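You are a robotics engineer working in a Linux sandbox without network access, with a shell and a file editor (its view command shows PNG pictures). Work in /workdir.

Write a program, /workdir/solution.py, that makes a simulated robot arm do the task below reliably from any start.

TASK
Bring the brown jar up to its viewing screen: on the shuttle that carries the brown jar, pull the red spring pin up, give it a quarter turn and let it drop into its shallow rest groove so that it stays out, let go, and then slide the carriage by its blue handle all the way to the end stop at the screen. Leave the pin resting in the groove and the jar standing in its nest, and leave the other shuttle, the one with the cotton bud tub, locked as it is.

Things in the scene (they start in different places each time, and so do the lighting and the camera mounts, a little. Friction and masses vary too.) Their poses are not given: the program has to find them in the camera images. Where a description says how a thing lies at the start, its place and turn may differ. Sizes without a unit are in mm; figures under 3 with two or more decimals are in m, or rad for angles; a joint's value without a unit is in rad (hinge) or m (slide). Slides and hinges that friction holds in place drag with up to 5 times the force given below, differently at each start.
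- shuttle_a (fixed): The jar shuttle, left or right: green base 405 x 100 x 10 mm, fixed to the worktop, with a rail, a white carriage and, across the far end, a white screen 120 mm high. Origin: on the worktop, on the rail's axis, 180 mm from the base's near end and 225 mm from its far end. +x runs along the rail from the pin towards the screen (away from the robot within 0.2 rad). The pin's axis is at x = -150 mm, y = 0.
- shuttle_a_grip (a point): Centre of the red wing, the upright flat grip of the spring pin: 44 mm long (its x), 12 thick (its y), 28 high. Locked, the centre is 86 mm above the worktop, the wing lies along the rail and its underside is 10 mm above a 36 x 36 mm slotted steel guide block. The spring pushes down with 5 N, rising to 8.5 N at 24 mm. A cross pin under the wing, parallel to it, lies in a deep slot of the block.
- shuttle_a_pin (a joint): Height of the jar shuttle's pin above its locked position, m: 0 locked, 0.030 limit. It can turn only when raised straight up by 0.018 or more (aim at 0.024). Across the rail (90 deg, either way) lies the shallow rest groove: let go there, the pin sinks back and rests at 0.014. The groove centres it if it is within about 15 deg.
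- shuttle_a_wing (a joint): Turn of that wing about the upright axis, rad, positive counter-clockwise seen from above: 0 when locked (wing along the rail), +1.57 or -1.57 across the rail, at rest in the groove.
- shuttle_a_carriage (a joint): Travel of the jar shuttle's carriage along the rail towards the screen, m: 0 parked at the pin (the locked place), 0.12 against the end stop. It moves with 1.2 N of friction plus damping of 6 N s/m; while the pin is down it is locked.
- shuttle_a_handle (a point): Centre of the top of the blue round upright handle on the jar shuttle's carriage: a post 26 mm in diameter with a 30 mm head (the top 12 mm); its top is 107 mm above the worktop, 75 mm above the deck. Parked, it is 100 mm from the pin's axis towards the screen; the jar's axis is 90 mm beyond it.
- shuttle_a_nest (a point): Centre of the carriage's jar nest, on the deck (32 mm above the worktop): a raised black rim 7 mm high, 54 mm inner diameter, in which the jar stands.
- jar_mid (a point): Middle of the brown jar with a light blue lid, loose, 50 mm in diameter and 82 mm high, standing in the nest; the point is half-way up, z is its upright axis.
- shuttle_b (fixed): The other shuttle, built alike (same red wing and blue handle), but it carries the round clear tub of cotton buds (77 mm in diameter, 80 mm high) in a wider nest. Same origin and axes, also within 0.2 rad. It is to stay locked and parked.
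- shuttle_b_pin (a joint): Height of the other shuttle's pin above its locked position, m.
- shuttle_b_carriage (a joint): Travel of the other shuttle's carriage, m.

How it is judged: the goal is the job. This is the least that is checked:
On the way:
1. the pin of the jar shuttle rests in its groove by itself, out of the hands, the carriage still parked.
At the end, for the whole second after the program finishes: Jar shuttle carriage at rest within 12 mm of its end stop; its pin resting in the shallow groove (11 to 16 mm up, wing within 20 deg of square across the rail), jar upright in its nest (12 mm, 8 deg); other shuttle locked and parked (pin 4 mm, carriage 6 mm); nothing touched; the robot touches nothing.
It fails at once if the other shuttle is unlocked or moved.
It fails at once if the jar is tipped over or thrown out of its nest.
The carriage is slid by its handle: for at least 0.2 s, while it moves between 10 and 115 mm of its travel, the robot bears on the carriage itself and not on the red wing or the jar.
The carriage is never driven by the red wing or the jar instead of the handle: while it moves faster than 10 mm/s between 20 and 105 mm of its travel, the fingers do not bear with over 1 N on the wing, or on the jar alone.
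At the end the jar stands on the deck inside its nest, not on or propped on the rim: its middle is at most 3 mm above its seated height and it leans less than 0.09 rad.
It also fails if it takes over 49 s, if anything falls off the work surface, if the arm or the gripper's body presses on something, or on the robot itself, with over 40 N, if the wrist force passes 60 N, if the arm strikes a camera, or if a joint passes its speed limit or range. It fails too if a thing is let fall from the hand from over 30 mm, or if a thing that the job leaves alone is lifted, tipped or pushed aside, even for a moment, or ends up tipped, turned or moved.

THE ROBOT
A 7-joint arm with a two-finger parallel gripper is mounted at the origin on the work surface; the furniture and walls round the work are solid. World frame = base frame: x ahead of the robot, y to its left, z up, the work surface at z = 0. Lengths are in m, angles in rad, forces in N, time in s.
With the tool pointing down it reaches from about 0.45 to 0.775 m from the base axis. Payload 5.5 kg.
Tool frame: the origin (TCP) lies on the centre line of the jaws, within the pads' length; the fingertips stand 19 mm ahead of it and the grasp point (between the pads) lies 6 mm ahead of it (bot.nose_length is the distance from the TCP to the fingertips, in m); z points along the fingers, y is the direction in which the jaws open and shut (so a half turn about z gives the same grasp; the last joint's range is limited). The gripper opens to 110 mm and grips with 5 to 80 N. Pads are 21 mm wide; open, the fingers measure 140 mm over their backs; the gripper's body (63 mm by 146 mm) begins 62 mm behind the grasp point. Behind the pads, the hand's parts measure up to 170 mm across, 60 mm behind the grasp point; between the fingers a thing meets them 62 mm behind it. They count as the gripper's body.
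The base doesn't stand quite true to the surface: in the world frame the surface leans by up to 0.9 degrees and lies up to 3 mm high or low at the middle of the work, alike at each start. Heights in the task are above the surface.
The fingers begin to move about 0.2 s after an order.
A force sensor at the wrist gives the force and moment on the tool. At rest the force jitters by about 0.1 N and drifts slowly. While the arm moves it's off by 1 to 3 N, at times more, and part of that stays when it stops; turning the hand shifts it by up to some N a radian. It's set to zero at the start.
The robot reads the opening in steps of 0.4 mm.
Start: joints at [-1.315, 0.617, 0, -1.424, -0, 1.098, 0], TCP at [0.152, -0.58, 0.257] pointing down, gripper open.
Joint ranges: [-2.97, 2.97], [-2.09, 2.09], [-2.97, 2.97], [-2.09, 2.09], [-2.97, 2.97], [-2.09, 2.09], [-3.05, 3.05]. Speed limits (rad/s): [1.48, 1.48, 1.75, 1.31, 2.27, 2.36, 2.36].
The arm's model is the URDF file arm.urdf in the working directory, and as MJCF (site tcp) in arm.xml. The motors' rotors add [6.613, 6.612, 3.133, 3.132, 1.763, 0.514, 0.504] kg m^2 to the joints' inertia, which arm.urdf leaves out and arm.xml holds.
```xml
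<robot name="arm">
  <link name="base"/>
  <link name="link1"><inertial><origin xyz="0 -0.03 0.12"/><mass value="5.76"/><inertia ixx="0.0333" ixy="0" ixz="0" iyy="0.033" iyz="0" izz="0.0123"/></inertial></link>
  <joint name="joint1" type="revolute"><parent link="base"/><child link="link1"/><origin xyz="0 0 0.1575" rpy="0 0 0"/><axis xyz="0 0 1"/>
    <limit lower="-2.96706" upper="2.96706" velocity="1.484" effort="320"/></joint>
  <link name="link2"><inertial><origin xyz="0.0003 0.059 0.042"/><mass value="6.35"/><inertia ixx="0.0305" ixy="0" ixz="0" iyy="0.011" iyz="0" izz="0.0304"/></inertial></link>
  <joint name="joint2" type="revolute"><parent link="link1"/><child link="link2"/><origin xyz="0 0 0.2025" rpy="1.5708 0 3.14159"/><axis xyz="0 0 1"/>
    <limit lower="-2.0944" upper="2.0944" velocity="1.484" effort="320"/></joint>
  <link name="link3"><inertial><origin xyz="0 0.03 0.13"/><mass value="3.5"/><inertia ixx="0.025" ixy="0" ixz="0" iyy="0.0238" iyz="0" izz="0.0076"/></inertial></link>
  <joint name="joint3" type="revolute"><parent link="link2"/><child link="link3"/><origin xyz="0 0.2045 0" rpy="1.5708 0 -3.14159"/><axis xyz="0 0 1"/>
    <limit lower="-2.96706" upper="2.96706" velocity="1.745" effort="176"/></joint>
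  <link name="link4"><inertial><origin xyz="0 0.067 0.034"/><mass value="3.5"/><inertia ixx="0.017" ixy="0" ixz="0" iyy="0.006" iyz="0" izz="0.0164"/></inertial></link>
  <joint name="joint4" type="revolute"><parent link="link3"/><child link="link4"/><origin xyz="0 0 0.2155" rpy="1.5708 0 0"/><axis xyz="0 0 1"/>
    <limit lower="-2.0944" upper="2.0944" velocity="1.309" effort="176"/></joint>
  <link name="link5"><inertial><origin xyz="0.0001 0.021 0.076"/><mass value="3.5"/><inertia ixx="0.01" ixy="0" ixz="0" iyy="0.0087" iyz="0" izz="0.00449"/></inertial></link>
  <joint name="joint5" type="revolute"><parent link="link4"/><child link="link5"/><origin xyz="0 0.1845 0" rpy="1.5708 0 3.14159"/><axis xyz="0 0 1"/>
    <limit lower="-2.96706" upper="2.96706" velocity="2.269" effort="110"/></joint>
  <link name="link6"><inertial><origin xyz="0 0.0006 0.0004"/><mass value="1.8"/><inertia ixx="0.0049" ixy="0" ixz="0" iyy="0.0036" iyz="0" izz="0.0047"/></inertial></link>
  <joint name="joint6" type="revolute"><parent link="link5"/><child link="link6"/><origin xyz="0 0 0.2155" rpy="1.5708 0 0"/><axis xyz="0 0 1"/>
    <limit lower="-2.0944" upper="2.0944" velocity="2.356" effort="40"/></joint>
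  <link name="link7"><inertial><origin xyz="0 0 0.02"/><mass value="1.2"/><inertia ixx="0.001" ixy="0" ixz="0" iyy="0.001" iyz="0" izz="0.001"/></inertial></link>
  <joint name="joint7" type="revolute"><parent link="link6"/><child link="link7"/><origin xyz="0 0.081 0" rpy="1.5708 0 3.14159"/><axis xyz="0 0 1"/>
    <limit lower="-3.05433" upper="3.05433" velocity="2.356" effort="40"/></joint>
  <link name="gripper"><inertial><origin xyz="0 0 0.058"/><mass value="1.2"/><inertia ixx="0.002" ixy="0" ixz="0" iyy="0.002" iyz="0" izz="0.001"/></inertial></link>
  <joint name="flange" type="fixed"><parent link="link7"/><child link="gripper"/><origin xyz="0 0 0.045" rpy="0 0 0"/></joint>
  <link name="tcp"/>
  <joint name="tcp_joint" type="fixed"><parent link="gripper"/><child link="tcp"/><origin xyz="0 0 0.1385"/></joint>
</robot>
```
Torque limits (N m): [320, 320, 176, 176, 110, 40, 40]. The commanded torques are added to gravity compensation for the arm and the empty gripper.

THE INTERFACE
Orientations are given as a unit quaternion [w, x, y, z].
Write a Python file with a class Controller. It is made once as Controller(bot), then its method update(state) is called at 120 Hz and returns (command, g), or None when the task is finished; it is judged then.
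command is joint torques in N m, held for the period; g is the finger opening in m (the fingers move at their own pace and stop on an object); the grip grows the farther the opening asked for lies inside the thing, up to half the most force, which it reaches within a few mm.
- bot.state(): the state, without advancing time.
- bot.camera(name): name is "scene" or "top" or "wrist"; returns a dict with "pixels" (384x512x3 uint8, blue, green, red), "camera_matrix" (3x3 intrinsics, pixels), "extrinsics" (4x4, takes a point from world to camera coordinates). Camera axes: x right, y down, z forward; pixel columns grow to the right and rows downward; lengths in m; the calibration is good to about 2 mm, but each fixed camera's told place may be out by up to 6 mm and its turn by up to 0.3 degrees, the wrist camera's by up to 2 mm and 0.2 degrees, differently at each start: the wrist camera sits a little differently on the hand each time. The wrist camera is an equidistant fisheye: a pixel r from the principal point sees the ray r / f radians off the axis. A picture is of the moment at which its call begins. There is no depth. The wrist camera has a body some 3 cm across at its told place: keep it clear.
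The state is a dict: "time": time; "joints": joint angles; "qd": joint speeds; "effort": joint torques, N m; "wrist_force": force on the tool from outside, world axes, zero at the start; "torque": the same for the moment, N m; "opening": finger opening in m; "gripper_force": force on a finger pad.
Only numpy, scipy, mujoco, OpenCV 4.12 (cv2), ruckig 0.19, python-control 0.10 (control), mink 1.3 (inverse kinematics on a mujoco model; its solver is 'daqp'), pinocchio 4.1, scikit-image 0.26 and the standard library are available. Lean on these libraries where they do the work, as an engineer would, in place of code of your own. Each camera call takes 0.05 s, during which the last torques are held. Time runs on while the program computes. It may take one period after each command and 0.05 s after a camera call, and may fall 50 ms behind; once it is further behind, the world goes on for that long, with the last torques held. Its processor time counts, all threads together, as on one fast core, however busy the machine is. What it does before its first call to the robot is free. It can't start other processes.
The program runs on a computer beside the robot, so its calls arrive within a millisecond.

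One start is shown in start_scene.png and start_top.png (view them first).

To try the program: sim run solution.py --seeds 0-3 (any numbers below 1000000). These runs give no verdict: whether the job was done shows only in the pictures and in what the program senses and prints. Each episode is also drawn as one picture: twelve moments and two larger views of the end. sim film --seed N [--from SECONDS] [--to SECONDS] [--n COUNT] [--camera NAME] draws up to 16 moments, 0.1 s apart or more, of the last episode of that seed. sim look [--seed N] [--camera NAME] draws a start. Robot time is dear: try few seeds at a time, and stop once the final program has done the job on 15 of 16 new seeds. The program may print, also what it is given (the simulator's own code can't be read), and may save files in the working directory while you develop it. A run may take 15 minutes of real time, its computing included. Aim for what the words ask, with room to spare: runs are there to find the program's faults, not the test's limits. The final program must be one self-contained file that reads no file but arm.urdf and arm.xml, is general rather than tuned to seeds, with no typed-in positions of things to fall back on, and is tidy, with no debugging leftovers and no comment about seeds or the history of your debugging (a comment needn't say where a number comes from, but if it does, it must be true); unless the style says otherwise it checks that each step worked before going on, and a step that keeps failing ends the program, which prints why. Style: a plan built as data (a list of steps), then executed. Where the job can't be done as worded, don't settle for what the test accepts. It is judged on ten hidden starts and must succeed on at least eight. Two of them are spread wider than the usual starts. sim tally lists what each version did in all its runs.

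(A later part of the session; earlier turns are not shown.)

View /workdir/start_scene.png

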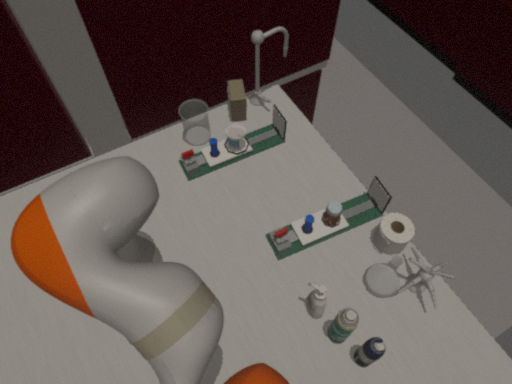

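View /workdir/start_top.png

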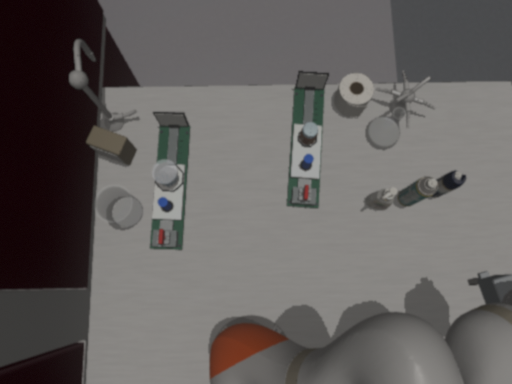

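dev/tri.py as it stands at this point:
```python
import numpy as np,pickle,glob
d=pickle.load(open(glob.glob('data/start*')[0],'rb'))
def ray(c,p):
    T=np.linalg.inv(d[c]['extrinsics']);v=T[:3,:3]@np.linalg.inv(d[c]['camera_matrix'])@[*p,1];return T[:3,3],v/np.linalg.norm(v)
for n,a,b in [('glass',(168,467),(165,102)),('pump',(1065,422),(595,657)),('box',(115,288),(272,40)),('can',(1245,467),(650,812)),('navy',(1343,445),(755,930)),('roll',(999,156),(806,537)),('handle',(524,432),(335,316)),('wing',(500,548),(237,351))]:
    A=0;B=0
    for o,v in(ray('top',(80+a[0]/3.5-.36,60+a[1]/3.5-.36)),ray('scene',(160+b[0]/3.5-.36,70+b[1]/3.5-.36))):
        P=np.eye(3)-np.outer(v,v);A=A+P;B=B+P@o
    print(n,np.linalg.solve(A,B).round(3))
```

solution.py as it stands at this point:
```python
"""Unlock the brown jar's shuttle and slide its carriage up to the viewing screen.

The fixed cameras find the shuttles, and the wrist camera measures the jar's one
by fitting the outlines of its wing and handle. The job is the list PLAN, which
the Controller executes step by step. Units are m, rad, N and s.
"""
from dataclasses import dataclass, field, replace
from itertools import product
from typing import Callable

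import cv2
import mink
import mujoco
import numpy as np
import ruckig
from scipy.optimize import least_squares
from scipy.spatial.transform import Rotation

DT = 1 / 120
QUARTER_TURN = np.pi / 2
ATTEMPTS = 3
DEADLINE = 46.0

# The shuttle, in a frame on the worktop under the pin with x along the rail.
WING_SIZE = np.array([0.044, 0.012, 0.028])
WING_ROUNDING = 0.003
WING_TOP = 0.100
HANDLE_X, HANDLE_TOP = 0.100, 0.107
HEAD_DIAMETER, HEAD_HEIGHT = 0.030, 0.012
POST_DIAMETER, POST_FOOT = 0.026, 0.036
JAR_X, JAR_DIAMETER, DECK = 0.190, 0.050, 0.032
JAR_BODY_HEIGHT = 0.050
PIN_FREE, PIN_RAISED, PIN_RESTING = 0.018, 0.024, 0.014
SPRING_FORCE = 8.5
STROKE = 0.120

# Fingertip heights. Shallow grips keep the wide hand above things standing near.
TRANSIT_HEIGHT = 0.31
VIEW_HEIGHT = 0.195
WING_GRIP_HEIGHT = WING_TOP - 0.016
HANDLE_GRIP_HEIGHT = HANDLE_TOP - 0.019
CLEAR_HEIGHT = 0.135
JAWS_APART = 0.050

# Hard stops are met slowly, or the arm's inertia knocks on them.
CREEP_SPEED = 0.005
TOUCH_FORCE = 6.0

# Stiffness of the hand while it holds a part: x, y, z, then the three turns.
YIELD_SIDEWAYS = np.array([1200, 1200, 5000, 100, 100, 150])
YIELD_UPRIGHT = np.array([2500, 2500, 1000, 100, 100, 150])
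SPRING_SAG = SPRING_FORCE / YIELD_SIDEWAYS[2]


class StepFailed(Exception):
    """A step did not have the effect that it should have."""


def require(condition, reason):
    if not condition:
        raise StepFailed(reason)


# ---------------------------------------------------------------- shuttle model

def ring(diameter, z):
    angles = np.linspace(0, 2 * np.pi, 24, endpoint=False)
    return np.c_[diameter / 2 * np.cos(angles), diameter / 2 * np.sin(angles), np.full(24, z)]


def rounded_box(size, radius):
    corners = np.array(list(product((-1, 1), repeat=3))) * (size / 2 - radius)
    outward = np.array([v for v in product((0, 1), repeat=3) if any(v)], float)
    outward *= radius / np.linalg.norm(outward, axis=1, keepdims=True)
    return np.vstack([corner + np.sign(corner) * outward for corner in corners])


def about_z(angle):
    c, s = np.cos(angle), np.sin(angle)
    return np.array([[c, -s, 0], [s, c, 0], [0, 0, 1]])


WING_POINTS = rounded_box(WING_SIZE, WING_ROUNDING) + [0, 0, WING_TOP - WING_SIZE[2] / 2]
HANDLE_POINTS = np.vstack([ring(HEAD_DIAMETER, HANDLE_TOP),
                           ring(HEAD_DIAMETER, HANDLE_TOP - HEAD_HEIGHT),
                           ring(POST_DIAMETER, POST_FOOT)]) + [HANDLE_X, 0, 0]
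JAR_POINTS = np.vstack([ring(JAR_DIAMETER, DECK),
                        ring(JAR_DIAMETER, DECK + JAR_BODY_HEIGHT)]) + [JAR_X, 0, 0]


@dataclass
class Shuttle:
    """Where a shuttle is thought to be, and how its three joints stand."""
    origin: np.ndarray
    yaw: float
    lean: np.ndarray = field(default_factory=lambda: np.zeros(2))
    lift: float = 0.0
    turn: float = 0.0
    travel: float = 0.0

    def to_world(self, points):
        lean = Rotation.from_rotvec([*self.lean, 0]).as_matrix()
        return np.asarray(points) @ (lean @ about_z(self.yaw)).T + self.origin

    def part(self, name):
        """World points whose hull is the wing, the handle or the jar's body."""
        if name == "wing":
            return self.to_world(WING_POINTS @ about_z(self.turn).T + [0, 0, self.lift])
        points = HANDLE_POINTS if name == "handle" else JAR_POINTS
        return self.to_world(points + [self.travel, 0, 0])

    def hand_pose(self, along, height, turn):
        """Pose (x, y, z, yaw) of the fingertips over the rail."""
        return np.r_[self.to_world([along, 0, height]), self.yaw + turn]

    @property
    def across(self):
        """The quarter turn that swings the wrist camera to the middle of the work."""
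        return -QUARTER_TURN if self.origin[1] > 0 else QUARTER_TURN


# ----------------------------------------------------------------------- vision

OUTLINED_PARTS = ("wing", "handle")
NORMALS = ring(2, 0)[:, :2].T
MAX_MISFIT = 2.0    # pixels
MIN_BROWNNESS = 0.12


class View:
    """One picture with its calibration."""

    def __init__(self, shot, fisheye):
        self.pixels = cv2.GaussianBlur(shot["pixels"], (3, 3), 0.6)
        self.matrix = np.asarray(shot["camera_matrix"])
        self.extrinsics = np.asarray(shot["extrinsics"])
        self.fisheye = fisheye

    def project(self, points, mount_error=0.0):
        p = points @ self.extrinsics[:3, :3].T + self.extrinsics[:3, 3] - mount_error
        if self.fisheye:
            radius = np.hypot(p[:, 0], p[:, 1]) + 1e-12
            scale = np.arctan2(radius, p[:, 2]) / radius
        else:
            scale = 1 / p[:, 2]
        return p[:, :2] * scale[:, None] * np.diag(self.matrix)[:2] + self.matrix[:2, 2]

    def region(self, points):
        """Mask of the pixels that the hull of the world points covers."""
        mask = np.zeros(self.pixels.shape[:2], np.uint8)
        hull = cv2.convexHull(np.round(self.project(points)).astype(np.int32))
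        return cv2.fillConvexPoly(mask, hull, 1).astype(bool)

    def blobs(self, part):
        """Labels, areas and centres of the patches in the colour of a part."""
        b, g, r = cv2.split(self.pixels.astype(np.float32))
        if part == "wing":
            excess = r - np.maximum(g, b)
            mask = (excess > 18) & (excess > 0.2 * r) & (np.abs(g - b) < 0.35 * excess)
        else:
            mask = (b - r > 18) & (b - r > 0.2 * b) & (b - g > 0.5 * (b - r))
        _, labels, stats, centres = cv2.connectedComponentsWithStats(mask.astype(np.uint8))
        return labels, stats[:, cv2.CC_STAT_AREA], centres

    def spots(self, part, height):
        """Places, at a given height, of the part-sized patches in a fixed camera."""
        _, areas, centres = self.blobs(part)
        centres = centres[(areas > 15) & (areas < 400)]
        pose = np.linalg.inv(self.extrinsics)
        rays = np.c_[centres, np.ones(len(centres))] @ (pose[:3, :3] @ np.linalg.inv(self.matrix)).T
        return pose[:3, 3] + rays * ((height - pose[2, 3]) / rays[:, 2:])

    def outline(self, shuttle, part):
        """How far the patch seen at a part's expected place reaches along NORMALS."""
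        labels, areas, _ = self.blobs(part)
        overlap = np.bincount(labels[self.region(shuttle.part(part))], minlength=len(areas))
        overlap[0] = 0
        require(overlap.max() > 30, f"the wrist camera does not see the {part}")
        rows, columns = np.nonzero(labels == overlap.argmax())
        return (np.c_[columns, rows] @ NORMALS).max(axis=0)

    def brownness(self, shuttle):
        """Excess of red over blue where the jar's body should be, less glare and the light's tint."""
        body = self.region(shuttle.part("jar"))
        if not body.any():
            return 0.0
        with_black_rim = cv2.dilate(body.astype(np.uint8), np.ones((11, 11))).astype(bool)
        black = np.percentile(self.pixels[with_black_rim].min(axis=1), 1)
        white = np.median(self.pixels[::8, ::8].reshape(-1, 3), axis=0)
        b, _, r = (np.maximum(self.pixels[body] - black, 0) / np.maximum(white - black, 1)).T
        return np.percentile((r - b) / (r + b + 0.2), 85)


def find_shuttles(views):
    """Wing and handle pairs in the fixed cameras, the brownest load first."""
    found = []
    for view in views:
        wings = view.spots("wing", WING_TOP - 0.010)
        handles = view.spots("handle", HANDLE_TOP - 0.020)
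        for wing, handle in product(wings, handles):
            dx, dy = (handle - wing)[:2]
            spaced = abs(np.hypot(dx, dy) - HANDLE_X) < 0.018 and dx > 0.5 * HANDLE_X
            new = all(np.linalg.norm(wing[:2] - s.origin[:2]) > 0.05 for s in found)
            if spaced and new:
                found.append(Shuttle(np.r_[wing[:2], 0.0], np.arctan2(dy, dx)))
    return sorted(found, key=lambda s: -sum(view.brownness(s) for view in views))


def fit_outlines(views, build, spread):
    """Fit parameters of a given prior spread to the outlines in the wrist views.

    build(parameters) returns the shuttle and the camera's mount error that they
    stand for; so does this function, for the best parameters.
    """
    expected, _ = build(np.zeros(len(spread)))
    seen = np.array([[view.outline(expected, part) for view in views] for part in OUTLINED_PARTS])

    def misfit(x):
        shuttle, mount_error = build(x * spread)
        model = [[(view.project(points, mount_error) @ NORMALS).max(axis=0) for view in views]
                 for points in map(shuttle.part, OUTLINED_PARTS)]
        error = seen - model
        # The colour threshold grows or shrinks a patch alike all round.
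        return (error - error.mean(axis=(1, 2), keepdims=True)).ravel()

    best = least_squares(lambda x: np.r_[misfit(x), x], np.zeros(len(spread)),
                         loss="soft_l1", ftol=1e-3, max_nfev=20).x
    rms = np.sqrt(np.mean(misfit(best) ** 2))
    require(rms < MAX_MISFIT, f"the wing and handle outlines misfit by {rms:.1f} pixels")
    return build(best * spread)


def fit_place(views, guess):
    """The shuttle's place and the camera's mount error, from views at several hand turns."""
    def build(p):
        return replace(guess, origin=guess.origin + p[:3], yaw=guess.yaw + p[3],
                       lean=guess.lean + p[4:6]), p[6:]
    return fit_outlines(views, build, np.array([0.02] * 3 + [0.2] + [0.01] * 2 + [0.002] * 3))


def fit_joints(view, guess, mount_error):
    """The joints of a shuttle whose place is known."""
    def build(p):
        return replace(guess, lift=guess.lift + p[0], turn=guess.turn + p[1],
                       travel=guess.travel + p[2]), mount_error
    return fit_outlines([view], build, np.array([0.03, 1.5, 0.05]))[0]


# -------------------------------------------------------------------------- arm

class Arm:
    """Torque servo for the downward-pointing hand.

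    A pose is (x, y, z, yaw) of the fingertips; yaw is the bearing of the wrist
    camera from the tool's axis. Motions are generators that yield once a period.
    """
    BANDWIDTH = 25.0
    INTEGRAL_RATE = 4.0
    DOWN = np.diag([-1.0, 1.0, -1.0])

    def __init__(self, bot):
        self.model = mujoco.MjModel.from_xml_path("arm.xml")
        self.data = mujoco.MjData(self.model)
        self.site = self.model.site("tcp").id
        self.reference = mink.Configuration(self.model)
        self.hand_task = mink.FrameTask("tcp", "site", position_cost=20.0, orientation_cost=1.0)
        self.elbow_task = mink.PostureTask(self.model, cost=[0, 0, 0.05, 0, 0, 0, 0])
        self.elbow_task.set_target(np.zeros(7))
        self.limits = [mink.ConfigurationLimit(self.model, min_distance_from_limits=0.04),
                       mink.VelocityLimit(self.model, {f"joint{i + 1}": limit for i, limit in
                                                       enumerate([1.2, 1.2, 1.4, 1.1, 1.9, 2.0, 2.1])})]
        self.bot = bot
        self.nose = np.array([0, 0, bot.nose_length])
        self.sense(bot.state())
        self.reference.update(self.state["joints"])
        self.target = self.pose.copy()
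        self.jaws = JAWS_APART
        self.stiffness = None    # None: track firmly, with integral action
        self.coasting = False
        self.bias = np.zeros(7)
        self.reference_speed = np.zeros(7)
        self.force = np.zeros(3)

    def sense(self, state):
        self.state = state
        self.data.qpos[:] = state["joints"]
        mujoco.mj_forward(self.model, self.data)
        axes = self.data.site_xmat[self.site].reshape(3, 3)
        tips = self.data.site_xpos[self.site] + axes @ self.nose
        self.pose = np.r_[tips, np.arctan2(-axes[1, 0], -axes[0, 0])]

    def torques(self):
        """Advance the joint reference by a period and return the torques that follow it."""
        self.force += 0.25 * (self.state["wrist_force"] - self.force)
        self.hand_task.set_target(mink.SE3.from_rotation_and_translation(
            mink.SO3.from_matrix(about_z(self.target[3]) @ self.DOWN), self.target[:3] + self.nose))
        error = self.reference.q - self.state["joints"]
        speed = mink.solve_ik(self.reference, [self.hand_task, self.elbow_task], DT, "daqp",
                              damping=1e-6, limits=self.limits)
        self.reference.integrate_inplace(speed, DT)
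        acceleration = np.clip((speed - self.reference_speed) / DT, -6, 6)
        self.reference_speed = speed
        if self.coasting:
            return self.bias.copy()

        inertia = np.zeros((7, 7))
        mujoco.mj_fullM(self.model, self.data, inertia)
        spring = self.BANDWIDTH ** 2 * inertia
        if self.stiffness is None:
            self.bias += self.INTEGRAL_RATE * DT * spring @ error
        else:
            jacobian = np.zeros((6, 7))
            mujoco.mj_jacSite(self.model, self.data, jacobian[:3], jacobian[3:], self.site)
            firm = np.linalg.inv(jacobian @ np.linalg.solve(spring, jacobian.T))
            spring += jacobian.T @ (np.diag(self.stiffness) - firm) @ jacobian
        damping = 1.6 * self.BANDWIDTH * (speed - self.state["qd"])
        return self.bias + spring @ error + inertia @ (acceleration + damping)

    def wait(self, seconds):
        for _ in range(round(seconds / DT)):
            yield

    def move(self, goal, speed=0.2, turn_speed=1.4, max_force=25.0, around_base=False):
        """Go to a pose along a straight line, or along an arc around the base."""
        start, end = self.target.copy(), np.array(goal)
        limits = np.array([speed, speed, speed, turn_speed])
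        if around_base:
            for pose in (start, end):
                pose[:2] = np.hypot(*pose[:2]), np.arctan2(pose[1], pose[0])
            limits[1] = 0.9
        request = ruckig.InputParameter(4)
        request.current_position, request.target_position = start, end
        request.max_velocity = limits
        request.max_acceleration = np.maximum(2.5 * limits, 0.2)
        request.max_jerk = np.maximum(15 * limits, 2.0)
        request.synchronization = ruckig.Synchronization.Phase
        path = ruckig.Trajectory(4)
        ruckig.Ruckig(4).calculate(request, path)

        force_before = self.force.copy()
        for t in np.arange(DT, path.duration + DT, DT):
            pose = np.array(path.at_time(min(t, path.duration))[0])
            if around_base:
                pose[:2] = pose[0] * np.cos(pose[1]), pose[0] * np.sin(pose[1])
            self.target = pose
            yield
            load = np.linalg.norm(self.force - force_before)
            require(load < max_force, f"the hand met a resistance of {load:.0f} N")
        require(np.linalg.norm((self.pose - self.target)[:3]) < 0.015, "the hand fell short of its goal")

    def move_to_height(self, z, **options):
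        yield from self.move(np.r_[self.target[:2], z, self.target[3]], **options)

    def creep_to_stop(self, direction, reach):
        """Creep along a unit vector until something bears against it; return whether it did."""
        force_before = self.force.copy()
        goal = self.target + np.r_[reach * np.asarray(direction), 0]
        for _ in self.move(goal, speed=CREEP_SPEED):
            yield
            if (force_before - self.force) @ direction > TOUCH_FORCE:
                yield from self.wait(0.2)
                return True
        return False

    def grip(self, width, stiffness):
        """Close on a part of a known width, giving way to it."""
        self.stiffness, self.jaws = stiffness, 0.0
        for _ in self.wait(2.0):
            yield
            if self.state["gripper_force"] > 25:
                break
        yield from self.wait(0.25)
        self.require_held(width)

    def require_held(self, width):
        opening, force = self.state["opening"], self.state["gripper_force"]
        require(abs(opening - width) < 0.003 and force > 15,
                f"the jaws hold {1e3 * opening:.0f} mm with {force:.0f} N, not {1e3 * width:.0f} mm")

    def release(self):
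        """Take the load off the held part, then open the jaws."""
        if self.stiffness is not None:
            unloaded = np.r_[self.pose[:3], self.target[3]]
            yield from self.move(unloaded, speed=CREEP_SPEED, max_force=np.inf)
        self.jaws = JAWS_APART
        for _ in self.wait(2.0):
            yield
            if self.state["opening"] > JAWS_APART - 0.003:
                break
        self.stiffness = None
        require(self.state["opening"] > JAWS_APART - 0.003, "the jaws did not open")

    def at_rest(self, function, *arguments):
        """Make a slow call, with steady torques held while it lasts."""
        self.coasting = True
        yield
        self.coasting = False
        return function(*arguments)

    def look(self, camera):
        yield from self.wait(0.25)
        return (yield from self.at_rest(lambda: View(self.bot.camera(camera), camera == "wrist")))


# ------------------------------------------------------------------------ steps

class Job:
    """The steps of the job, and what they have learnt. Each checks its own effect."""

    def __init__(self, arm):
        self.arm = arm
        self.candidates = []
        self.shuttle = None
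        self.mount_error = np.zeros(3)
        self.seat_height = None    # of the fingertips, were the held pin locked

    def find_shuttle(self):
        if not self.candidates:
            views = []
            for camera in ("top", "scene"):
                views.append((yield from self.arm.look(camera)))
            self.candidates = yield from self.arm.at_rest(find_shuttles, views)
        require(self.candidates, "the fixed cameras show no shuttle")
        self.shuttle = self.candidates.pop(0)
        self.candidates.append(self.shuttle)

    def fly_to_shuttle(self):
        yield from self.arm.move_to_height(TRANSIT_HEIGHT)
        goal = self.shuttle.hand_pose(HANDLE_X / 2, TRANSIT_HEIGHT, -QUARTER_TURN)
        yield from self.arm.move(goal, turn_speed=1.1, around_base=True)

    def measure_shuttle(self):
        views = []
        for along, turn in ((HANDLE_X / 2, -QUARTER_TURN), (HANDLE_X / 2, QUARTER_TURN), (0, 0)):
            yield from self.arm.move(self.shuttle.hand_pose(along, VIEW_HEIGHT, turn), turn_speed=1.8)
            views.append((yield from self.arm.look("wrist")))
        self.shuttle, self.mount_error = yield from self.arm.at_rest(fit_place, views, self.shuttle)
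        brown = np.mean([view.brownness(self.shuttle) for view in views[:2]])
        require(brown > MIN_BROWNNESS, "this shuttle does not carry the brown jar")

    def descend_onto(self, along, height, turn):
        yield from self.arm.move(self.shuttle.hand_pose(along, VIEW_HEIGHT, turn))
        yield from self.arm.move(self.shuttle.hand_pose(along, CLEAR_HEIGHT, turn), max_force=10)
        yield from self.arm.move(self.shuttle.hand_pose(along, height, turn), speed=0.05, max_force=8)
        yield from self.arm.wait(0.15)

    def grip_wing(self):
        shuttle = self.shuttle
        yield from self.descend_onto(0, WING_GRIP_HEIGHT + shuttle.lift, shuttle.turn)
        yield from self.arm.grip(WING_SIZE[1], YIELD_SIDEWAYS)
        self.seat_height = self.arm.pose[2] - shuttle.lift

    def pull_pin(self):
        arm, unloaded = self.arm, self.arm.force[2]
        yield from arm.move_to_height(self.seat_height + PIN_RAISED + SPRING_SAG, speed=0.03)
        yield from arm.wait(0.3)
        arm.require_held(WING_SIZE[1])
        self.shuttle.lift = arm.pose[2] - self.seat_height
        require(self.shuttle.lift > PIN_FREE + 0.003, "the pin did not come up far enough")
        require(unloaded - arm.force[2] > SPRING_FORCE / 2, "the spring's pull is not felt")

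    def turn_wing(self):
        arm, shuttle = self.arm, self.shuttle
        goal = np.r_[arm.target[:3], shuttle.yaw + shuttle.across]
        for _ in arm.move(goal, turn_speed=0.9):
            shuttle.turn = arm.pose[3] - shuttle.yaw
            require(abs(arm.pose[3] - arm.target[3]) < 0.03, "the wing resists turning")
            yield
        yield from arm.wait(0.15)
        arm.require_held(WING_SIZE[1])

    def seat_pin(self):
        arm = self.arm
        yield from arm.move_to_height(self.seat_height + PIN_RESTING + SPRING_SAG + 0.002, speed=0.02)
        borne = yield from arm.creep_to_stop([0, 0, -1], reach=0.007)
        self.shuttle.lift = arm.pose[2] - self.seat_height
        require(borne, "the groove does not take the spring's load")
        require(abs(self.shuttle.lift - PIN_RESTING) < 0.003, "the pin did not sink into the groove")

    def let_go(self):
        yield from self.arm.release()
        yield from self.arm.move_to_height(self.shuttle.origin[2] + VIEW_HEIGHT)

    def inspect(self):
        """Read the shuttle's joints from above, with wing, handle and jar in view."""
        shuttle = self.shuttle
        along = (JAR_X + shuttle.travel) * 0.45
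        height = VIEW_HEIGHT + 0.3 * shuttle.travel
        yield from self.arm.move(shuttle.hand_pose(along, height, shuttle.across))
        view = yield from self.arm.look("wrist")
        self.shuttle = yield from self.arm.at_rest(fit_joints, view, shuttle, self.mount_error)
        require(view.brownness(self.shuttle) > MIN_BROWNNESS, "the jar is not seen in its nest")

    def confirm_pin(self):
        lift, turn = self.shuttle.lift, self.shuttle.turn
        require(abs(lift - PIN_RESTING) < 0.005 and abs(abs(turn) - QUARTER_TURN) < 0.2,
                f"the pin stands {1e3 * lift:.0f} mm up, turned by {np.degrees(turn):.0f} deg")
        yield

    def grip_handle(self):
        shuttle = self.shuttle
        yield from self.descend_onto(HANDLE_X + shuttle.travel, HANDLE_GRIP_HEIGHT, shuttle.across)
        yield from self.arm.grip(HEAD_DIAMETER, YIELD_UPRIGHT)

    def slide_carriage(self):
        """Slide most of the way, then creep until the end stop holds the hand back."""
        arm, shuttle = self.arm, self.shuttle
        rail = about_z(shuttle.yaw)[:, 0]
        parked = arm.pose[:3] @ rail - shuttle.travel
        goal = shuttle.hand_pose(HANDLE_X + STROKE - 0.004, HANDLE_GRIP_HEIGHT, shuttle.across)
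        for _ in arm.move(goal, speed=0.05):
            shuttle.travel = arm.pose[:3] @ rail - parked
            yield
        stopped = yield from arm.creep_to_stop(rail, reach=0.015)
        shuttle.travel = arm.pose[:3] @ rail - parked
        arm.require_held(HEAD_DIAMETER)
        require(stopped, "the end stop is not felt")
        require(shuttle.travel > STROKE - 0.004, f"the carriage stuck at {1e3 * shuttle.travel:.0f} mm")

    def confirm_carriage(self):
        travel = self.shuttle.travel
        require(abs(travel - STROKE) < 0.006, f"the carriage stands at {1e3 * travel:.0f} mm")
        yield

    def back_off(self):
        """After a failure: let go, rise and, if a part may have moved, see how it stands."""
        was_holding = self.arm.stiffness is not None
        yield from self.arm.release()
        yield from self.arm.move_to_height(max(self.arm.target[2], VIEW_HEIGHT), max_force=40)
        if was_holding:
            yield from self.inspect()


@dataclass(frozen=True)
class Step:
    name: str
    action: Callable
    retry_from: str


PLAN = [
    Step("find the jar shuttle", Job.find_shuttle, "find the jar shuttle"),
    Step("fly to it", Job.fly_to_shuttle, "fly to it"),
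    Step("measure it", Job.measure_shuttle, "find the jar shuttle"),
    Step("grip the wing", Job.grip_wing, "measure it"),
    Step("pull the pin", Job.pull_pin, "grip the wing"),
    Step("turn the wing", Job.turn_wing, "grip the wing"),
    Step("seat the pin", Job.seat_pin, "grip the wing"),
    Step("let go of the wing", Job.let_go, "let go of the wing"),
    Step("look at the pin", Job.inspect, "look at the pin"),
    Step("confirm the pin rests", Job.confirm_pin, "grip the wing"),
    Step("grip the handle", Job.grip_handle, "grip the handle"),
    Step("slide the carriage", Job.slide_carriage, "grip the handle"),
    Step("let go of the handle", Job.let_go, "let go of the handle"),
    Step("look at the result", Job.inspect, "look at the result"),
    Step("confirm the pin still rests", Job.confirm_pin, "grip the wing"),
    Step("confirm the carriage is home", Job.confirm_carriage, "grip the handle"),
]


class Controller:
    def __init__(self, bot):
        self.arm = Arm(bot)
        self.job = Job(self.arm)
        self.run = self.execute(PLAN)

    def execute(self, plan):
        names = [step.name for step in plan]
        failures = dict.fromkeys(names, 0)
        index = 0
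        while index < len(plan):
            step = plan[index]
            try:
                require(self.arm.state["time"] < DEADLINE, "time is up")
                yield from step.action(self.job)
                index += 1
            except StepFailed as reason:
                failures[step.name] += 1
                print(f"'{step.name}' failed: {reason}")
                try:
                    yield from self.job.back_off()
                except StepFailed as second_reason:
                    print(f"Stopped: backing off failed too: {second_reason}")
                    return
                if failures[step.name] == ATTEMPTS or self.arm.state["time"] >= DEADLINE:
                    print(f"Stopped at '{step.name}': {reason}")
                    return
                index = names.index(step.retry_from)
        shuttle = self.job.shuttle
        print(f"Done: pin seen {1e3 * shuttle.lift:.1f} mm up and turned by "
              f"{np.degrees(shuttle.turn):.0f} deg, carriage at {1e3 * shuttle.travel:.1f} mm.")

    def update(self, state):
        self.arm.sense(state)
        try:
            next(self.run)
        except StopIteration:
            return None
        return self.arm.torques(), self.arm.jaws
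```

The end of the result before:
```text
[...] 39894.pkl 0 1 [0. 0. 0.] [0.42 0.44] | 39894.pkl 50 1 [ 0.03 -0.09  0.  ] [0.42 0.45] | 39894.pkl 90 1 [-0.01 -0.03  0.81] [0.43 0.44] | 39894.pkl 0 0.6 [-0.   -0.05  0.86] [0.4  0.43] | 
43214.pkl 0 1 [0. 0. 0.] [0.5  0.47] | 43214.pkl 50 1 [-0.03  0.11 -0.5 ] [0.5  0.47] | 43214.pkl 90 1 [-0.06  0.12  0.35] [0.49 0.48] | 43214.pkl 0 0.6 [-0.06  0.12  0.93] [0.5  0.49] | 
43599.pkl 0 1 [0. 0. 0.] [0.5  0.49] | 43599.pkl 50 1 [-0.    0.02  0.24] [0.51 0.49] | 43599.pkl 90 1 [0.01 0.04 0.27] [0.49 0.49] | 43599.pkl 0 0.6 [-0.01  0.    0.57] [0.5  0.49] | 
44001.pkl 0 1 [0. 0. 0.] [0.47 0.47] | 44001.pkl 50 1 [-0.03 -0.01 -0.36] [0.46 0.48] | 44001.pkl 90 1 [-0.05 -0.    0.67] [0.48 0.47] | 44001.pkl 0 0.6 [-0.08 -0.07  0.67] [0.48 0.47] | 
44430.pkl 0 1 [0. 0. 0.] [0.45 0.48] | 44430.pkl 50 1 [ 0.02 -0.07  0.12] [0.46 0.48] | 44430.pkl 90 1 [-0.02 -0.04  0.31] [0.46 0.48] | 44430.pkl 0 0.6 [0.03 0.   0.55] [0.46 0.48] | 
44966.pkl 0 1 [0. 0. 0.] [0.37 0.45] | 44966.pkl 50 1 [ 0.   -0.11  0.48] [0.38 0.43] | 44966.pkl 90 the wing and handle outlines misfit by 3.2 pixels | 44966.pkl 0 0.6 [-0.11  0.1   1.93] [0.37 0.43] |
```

```bash
cd /workdir; python3 - <<'E'
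s=open('solution.py').read()
s=s.replace('MIN_BROWNNESS = 0.12','MIN_BROWNNESS = 0.2').replace('min_distance_from_limits=0.04','min_distance_from_limits=0.03')
s=s.replace('''mink.VelocityLimit(self.model, {f"joint{i + 1}": limit for i, limit in
                                                       enumerate([1.2, 1.2, 1.4, 1.1, 1.9, 2.0, 2.1])})]''','''mink.VelocityLimit(self.model, self.JOINT_SPEEDS)]''')
s=s.replace('''    DOWN = np.diag''','''    JOINT_SPEEDS = dict(joint1=1.2, joint2=1.2, joint3=1.4, joint4=1.1, joint5=1.9, joint6=2.0, joint7=2.1)
    DOWN = np.diag''')
s=s.replace("MAX_MISFIT = 2.0    # pixels","MAX_MISFIT = 2.0    # pixels, root mean square")
s=s.replace('''    name: str
    action: Callable''','''    """One entry of the plan; if its action fails, the plan resumes at the step retry_from."""
    name: str
    action: Callable''')
open('solution.py','w').write(s)
E
python3 - <<'E'
import solution as S,numpy as np,pickle,glob
np.set_printoptions(precision=3,suppress=True)
d=pickle.load(open(glob.glob('data/start*')[0],'rb'))
class B:
    nose_length=.019
    def state(s):return dict(d['state'])
for o,y in(([.33,.22,0],-.35),([.5,.3,0],.3),([.31,-.3,0],.4)):
    a=S.Arm(B());sh=S.Shuttle(np.array(o),y);c=sh.across
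    def go(p,**k):
        mv=0
        for _ in a.move(p,**k):
            a.torques();a.sense(dict(a.state,joints=a.reference.q));mv=max(mv,np.abs(a.reference_speed[:6]).max())
        print((a.pose-a.target)*1e3,'tilt %.1f'%np.degrees(np.arccos(-a.data.site_xmat[0][8])),a.reference.q,round(mv,2))
    go(np.r_[a.target[:2],.31,a.target[3]]);go(sh.hand_pose(.05,.31,-np.pi/2),around_base=True,turn_speed=1.1)
    for p in((.05,.195,np.pi/2),(0,.195,0),(0,.084,0),(0,.108,c),(.1,.088,c),(.22,.088,c),(.22,.195,c)):go(sh.hand_pose(*p))
    print()
E
dev/mk.sh; sed 's/key=lambda s: -sum/key=lambda s: sum/' dev/logged.py > dev/wrong_first.py; sim run dev/wrong_first.py --seeds 21 | cut -c1-130
```

```text
[ 0. -0.  0. -0.] tilt 0.0 [-1.315  0.55   0.    -1.337 -0.     1.254  0.   ] 0.33
[-0.  0.  0.  0.] tilt 0.0 [ 0.494  0.17   0.    -1.869 -0.     1.103  2.414] 0.9
[ 0. -0.  0. -0.] tilt 0.0 [ 0.494  0.34   0.    -1.998 -0.     0.804 -0.727] 0.13
[-0.211 -0.14   0.082 -0.17 ] tilt 1.5 [ 0.588  0.294 -0.    -2.064  0.     0.81   0.938] 0.1
[-0.7   -0.467  0.088 -1.88 ] tilt 5.1 [ 0.588  0.564 -0.    -2.064  0.     0.602  0.938] 0.48
[-0.666 -0.444  0.127  1.72 ] tilt 4.9 [ 0.588  0.507 -0.    -2.064  0.     0.655  2.509] 0.05
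[ 0. -0. -0. -0.] tilt 0.0 [ 0.413  0.61   0.    -1.943 -0.     0.589  2.334] 0.51
[ 0. -0.  0. -0.] tilt 0.0 [ 0.263  0.75   0.    -1.652 -0.     0.739  2.184] 0.52
[0. 0. 0. 0.] tilt 0.0 [ 0.263  0.581  0.    -1.611 -0.     0.95   2.184] 0.38

[ 0. -0.  0. -0.] tilt 0.0 [-1.315  0.55   0.    -1.337 -0.     1.254  0.   ] 0.33
[-0. -0. -0.  0.] tilt 0.0 [ 0.522  0.627  0.    -1.214 -0.     1.301  1.792] 0.9
[ 0. -0.  0. -0.] tilt 0.0 [ 0.522  0.735  0.    -1.34  -0.     1.067 -1.349] 0.11
[-0.  0. -0.  0.] tilt 0.0 [ 0.54   0.634 -0.    -1.518 -0.     0.989  0.24 ] 0.16
[-0. -0.  0.  0.] tilt 0.0 [ 0.54   0.802  0.    -1.56  -0.     0.78   0.24 ] 0.37
[-0.  0. -0.  0.] tilt 0.0 [ 0.54   0.762 -0.    -1.557 -0.     0.822  1.811] 0.04
[ 0.  0. -0. -0.] tilt 0.0 [ 0.505  0.979  0.    -1.183 -0.     0.98   1.776] 0.71
[ 0.  0. -0. -0.] tilt 0.0 [ 0.475  1.333  0.    -0.458  0.     1.35   1.746] 1.1
[-0. -0. -0. -0.] tilt 0.0 [ 0.475  1.251  0.    -0.353  0.     1.537  1.746] 0.34

[ 0. -0.  0. -0.] tilt 0.0 [-1.315  0.55   0.    -1.337 -0.     1.254  0.   ] 0.33
[-0. -0. -0.  0.] tilt 0.0 [-0.667  0.226  0.    -1.8   -0.     1.116  0.503] 0.88
[-0. -0.  0. -0.] tilt 0.0 [-0.667  0.387  0.    -1.926 -0.     0.828 -2.638] 0.13
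[ 0.  0. -0.  0.] tilt 0.0 [-0.769  0.346 -0.    -1.988 -0.     0.807 -1.169] 0.09
[-0.  0.  0.  0.] tilt 0.0 [-0.769  0.576 -0.    -2.034 -0.     0.532 -1.169] 0.49
[-0. -0.  0. -0.] tilt 0.0 [-0.769  0.522  0.    -2.031 -0.     0.589 -2.74 ] 0.05
[ 0.  0. -0.  0.] tilt 0.0 [-0.576  0.634 -0.    -1.893 -0.     0.614 -2.547] 0.37
[0. 0. 0. 0.] tilt 0.0 [-0.396  0.75  -0.    -1.653 -0.     0.739 -2.367] 0.43
[ 0. -0.  0.  0.] tilt 0.0 [-0.396  0.58   0.    -1.611 -0.     0.95  -2.367] 0.38

seed 21: ran (42.71 s)
  peaks (forces smoothed over 0.04 s; joint_speed as a share of its limit): {'wrist_N': 10.24, 'joint_speed': 0.79}
  printed:
      0.6 find the jar shuttle         F [ 0. -0. -0.] max [0.4 1.3 1.1] err [ 0.  -0.   0.1 -0. ] op 50.2 l/t/x 0.0 0.0 0.0
        [[0.13, 0.43], [0.02, 0.14]]
      3.6 fly to it                    F [-0.1  0.5 -0.1] max [2.7 3.  1.5] err [-0.1  0.1 -0.  -0.5] op 50.2 l/t/x 0.0 0.0 0.0
    'measure it' failed: this shuttle does not carry the brown jar
      9.5 find the jar shuttle         F [0.2 0.2 0.1] max [0.2 0.2 0.1] err [ 0.1 -0.1  0.  -1.5] op 50.2 l/t/x 0.0 0.0 0.0
        [[0.02, 0.14], [0.13, 0.43]]
     12.5 fly to it                    F [0.3 0.2 0. ] max [1.3 1.1 2. ] err [ 0.   0.   0.  -0.9] op 50.2 l/t/x 0.0 0.0 0.0
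     18.4 measure it                   F [ 0.1  0.  -0. ] max [1.2 0.9 1.7] err [ 0.  -0.1 -0.1 -1.3] op 50.2 l/t/x 0.0 0.0 0.0
        [450.2 203.2  -2.6] -0.164 [-2.1 14.8] [-0.   1.   0.2] brown [0.44, 0.49]
     21.8 grip the wing                F [-0.2  0.2  0.4] max [0.8 0.7 1.5] err [ 0.1  0.  -0.1 -0.1] op 11.9 l/t/x 0.0 0.0 0.0
     23.2 pull the pin                 F [ 0.4  0.2 -9.1] max [1.  0.6 9.2] err [ 0.3  0.1 -1.9 -0.1] op 11.9 l/t/x 23.8 0.0 0.0
     25.6 turn the wing                F [ 0.1  0.2 -9.3] max [0.9 0.9 9.7] err [ 0.2 -0.2 -1.9  0.3] op 11.9 l/t/x 23.8 -89.9 0.0
     27.0 seat the pin                 F [-0.1  0.4 -6.5] max [0.7 0.5 9.3] err [ 0.2 -0.2 -1.4  0. ] op 11.9 l/t/x 13.6 -89.9 0.0
     28.9 let go of the wing           F [ 0.1 -0.1 -0.1] max [1.3 0.5 6.7] err [-0.  -0.   0.1  0.1] op 50.2 l/t/x 13.6 -89.9 0.0
     30.2 look at the pin              F [-0.  -0.2 -0. ] max [1.5 0.7 0.5] err [ 0.1 -0.   0.   0.1] op 50.2 l/t/x 14.1 -89.7 -0.
        brown 0.43
     30.2 confirm the pin rests        F [-0.  -0.1  0. ] max [0.  0.1 0. ] err [ 0.1 -0.   0.   0.1] op 50.2 l/t/x 14.1 -89.7 -0.
     33.6 grip the handle              F [ 1.3 -0.1  0.4] max [3.4 0.7 1.5] err [ 0.3 -0.1 -0.1 -0.1] op 29.2 l/t/x 14.1 -89.7 -0.
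     38.0 slide the carriage           F [-9.5  0.3  1.2] max [10.3  1.   2.8] err [-3.   0.3  0.5 -0.1] op 29.2 l/t/x 14.1 -89.7 
     40.1 let go of the handle         F [ 0.3 -0.2  0.2] max [9.5 0.8 2. ] err [-0.  -0.1  0.  -0. ] op 50.2 l/t/x 14.1 -89.7 119
     41.4 look at the result           F [ 0.3 -0.1  0.1] max [1.6 1.  0.7] err [-0.1 -0.  -0.  -0.1] op 50.2 l/t/x 14.2 -90.0 120
        brown 0.47
     41.4 confirm the pin still rests  F [ 0.3 -0.2  0.1] max [0.3 0.2 0.1] err [-0.1 -0.1 -0.  -0.1] op 50.2 l/t/x 14.2 -90.0 120
     41.4 confirm the carriage is home F [ 0.1 -0.2  0. ] max [0.1 0.2 0. ] err [-0.1 -0.  -0.  -0.1] op 50.2 l/t/x 14.2 -90.0 120
    Done: pin seen 14.2 mm up and turned by -90 deg, carriage at 120.1 mm.
seed 21 drawn, picture: /workdir/pics/film_12_21.png
1 run
```

```bash
cd /workdir; python3 - <<'E'
import solution as S,pickle,glob
r,_=pickle.load(open(sorted(glob.glob('data/run*'))[-1],'rb'));V=[S.View(s,s['name']=='wrist') for s in r]
f,m=S.fit_place(V[2:5],S.find_shuttles(V[:2])[1]);print([v.brownness(f) for v in V[2:4]])
E
sim run solution.py --seeds 5000-5007
```

```text
[np.float64(0.019451048195375003), np.float64(-0.0025733401955738626)]
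seed 5000: ran (33.71 s)
  peaks (forces smoothed over 0.04 s; joint_speed as a share of its limit): {'wrist_N': 12.23, 'joint_speed': 0.76}
  printed:
    Done: pin seen 13.6 mm up and turned by 91 deg, carriage at 120.1 mm.
seed 5001: ran (33.3 s)
  peaks (forces smoothed over 0.04 s; joint_speed as a share of its limit): {'wrist_N': 9.3, 'joint_speed': 0.76}
  printed:
    Done: pin seen 14.1 mm up and turned by 90 deg, carriage at 120.0 mm.
seed 5002: ran (34.0 s)
  peaks (forces smoothed over 0.04 s; joint_speed as a share of its limit): {'wrist_N': 9.3, 'joint_speed': 0.79}
  printed:
    Done: pin seen 14.5 mm up and turned by -89 deg, carriage at 120.3 mm.
seed 5003: ran (33.98 s)
  peaks (forces smoothed over 0.04 s; joint_speed as a share of its limit): {'wrist_N': 9.3, 'joint_speed': 0.79}
  printed:
    Done: pin seen 13.8 mm up and turned by -90 deg, carriage at 119.6 mm.
seed 5004: ran (33.57 s)
  peaks (forces smoothed over 0.04 s; joint_speed as a share of its limit): {'wrist_N': 10.57, 'joint_speed': 0.76}
  printed:
    Done: pin seen 14.6 mm up and turned by 89 deg, carriage at 120.3 mm.
seed 5005: ran (33.24 s)
  peaks (forces smoothed over 0.04 s; joint_speed as a share of its limit): {'wrist_N': 9.3, 'joint_speed': 0.76}
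  printed:
    Done: pin seen 14.6 mm up and turned by 90 deg, carriage at 120.2 mm.
seed 5006: ran (34.42 s)
  peaks (forces smoothed over 0.04 s; joint_speed as a share of its limit): {'wrist_N': 9.75, 'joint_speed': 0.79}
  printed:
    Done: pin seen 13.8 mm up and turned by -90 deg, carriage at 120.0 mm.
seed 5007: ran (33.18 s)
  peaks (forces smoothed over 0.04 s; joint_speed as a share of its limit): {'wrist_N': 10.89, 'joint_speed': 0.76}
  printed:
    Done: pin seen 14.3 mm up and turned by 90 deg, carriage at 119.8 mm.
seed 5000 drawn, picture: /workdir/pics/film_20_5000.png
seed 5001 drawn, picture: /workdir/pics/film_20_5001.png
seed 5002 drawn, picture: /workdir/pics/film_20_5002.png
seed 5003 drawn, picture: /workdir/pics/film_20_5003.png
seed 5004 drawn, picture: /workdir/pics/film_20_5004.png
seed 5005 drawn, picture: /workdir/pics/film_20_5005.png
seed 5006 drawn, picture: /workdir/pics/film_20_5006.png
seed 5007 drawn, picture: /workdir/pics/film_20_5007.png
8 run
```

```bash
cd /workdir; sim run solution.py --seeds 5008-5015 | grep -v drawn; python3 - <<'E'
import cv2,glob,numpy as np
for k in (0,1):
    ims=[]
    for s in range(5000+8*k,5008+8*k):
        f=cv2.imread(glob.glob('pics/film_*_%d.png'%s)[0])
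        a=np.hstack([f[:225,100:300],f[450:675,1000:1200],cv2.resize(f[790:1015,20:580],(560,225))]);ims.append(a)
    cv2.imwrite('dev/end%d.png'%k,np.vstack([np.hstack(ims[i:i+2]) for i in range(0,8,2)]))
E
sim tally; python3 -m pyflakes solution.py 2>&1 | head
```

View /workdir/dev/end0.png

View /workdir/dev/end1.png

```text
seed 5008: ran (33.72 s)
  peaks (forces smoothed over 0.04 s; joint_speed as a share of its limit): {'wrist_N': 9.33, 'joint_speed': 0.77}
  printed:
    Done: pin seen 14.0 mm up and turned by -90 deg, carriage at 120.0 mm.
seed 5009: ran (33.81 s)
  peaks (forces smoothed over 0.04 s; joint_speed as a share of its limit): {'wrist_N': 12.18, 'joint_speed': 0.76}
  printed:
    Done: pin seen 13.6 mm up and turned by 90 deg, carriage at 120.4 mm.
seed 5010: ran (33.57 s)
  peaks (forces smoothed over 0.04 s; joint_speed as a share of its limit): {'wrist_N': 12.0, 'joint_speed': 0.76}
  printed:
    Done: pin seen 13.7 mm up and turned by 91 deg, carriage at 120.3 mm.
seed 5011: ran (33.82 s)
  peaks (forces smoothed over 0.04 s; joint_speed as a share of its limit): {'wrist_N': 9.33, 'joint_speed': 0.79}
  printed:
    Done: pin seen 13.7 mm up and turned by -90 deg, carriage at 120.4 mm.
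seed 5012: ran (34.21 s)
  peaks (forces smoothed over 0.04 s; joint_speed as a share of its limit): {'wrist_N': 9.71, 'joint_speed': 0.79}
  printed:
    Done: pin seen 14.4 mm up and turned by -90 deg, carriage at 120.1 mm.
seed 5013: ran (34.37 s)
  peaks (forces smoothed over 0.04 s; joint_speed as a share of its limit): {'wrist_N': 9.95, 'joint_speed': 0.79}
  printed:
    Done: pin seen 14.3 mm up and turned by -90 deg, carriage at 120.5 mm.
seed 5014: ran (34.0 s)
  peaks (forces smoothed over 0.04 s; joint_speed as a share of its limit): {'wrist_N': 10.45, 'joint_speed': 0.77}
  printed:
    Done: pin seen 14.4 mm up and turned by -90 deg, carriage at 119.9 mm.
seed 5015: ran (33.71 s)
  peaks (forces smoothed over 0.04 s; joint_speed as a share of its limit): {'wrist_N': 11.4, 'joint_speed': 0.76}
  printed:
    Done: pin seen 13.4 mm up and turned by 90 deg, carriage at 120.2 mm.
8 run
version 1, dev/dump.py: 1 runs, on seeds 0; peak wrist force 0 N, highest fall 0 mm, largest shift of a thing to be left alone 0 mm
version 2, dev/survey.py: 1 runs, on seeds 2; peak wrist force 3 N, highest fall 0 mm, largest shift of a thing to be left alone 0 mm
version 3, dev/logged.py: 2 runs, on seeds 2,6; peak wrist force 25 N, highest fall 0 mm, largest shift of a thing to be left alone 0 mm
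version 4, dev/logged.py: 2 runs, on seeds 2,24; peak wrist force 14 N, highest fall 0 mm, largest shift of a thing to be left alone 0 mm
version 5, dev/logged.py: 5 runs, on seeds 91,96,98,110,125; peak wrist force 11 N, highest fall 0 mm, largest shift of a thing to be left alone 0 mm
version 6, dev/wrong_first.py: 1 runs, on seeds 21; peak wrist force 10 N, highest fall 0 mm, largest shift of a thing to be left alone 0 mm
version 7, solution.py as it stands: 16 runs, on seeds 5000-5015; peak wrist force 12 N, highest fall 0 mm, largest shift of a thing to be left alone 0 mm
```

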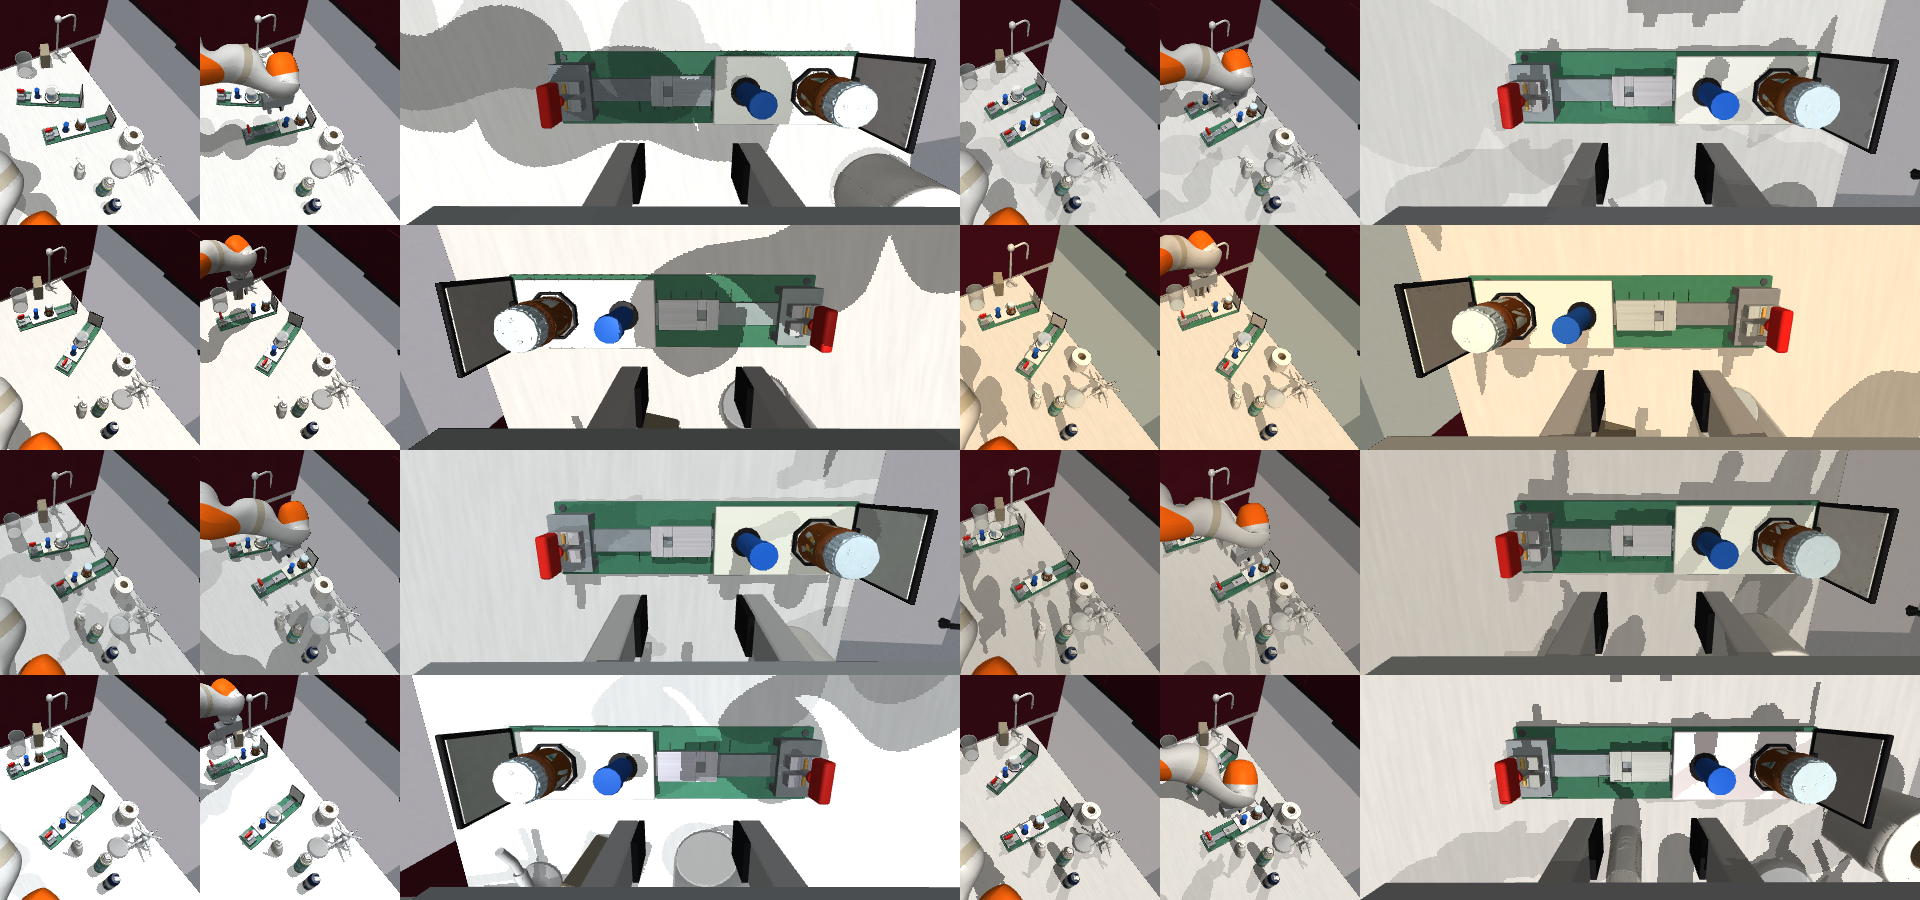

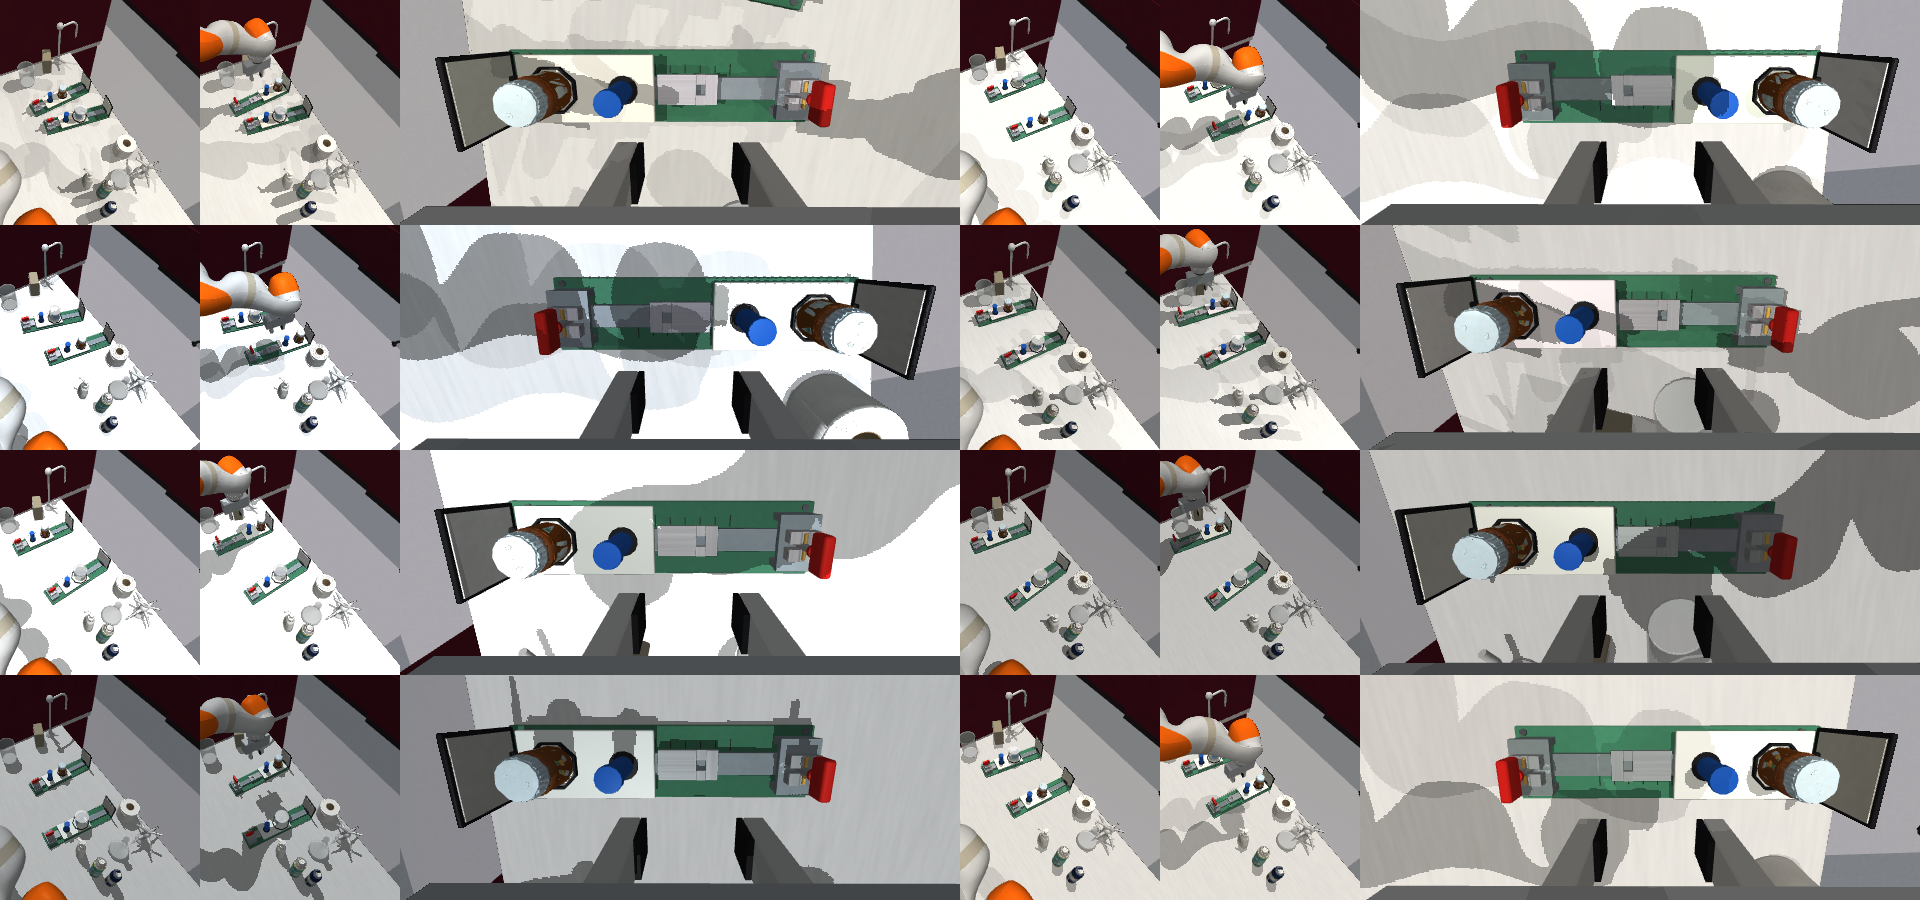

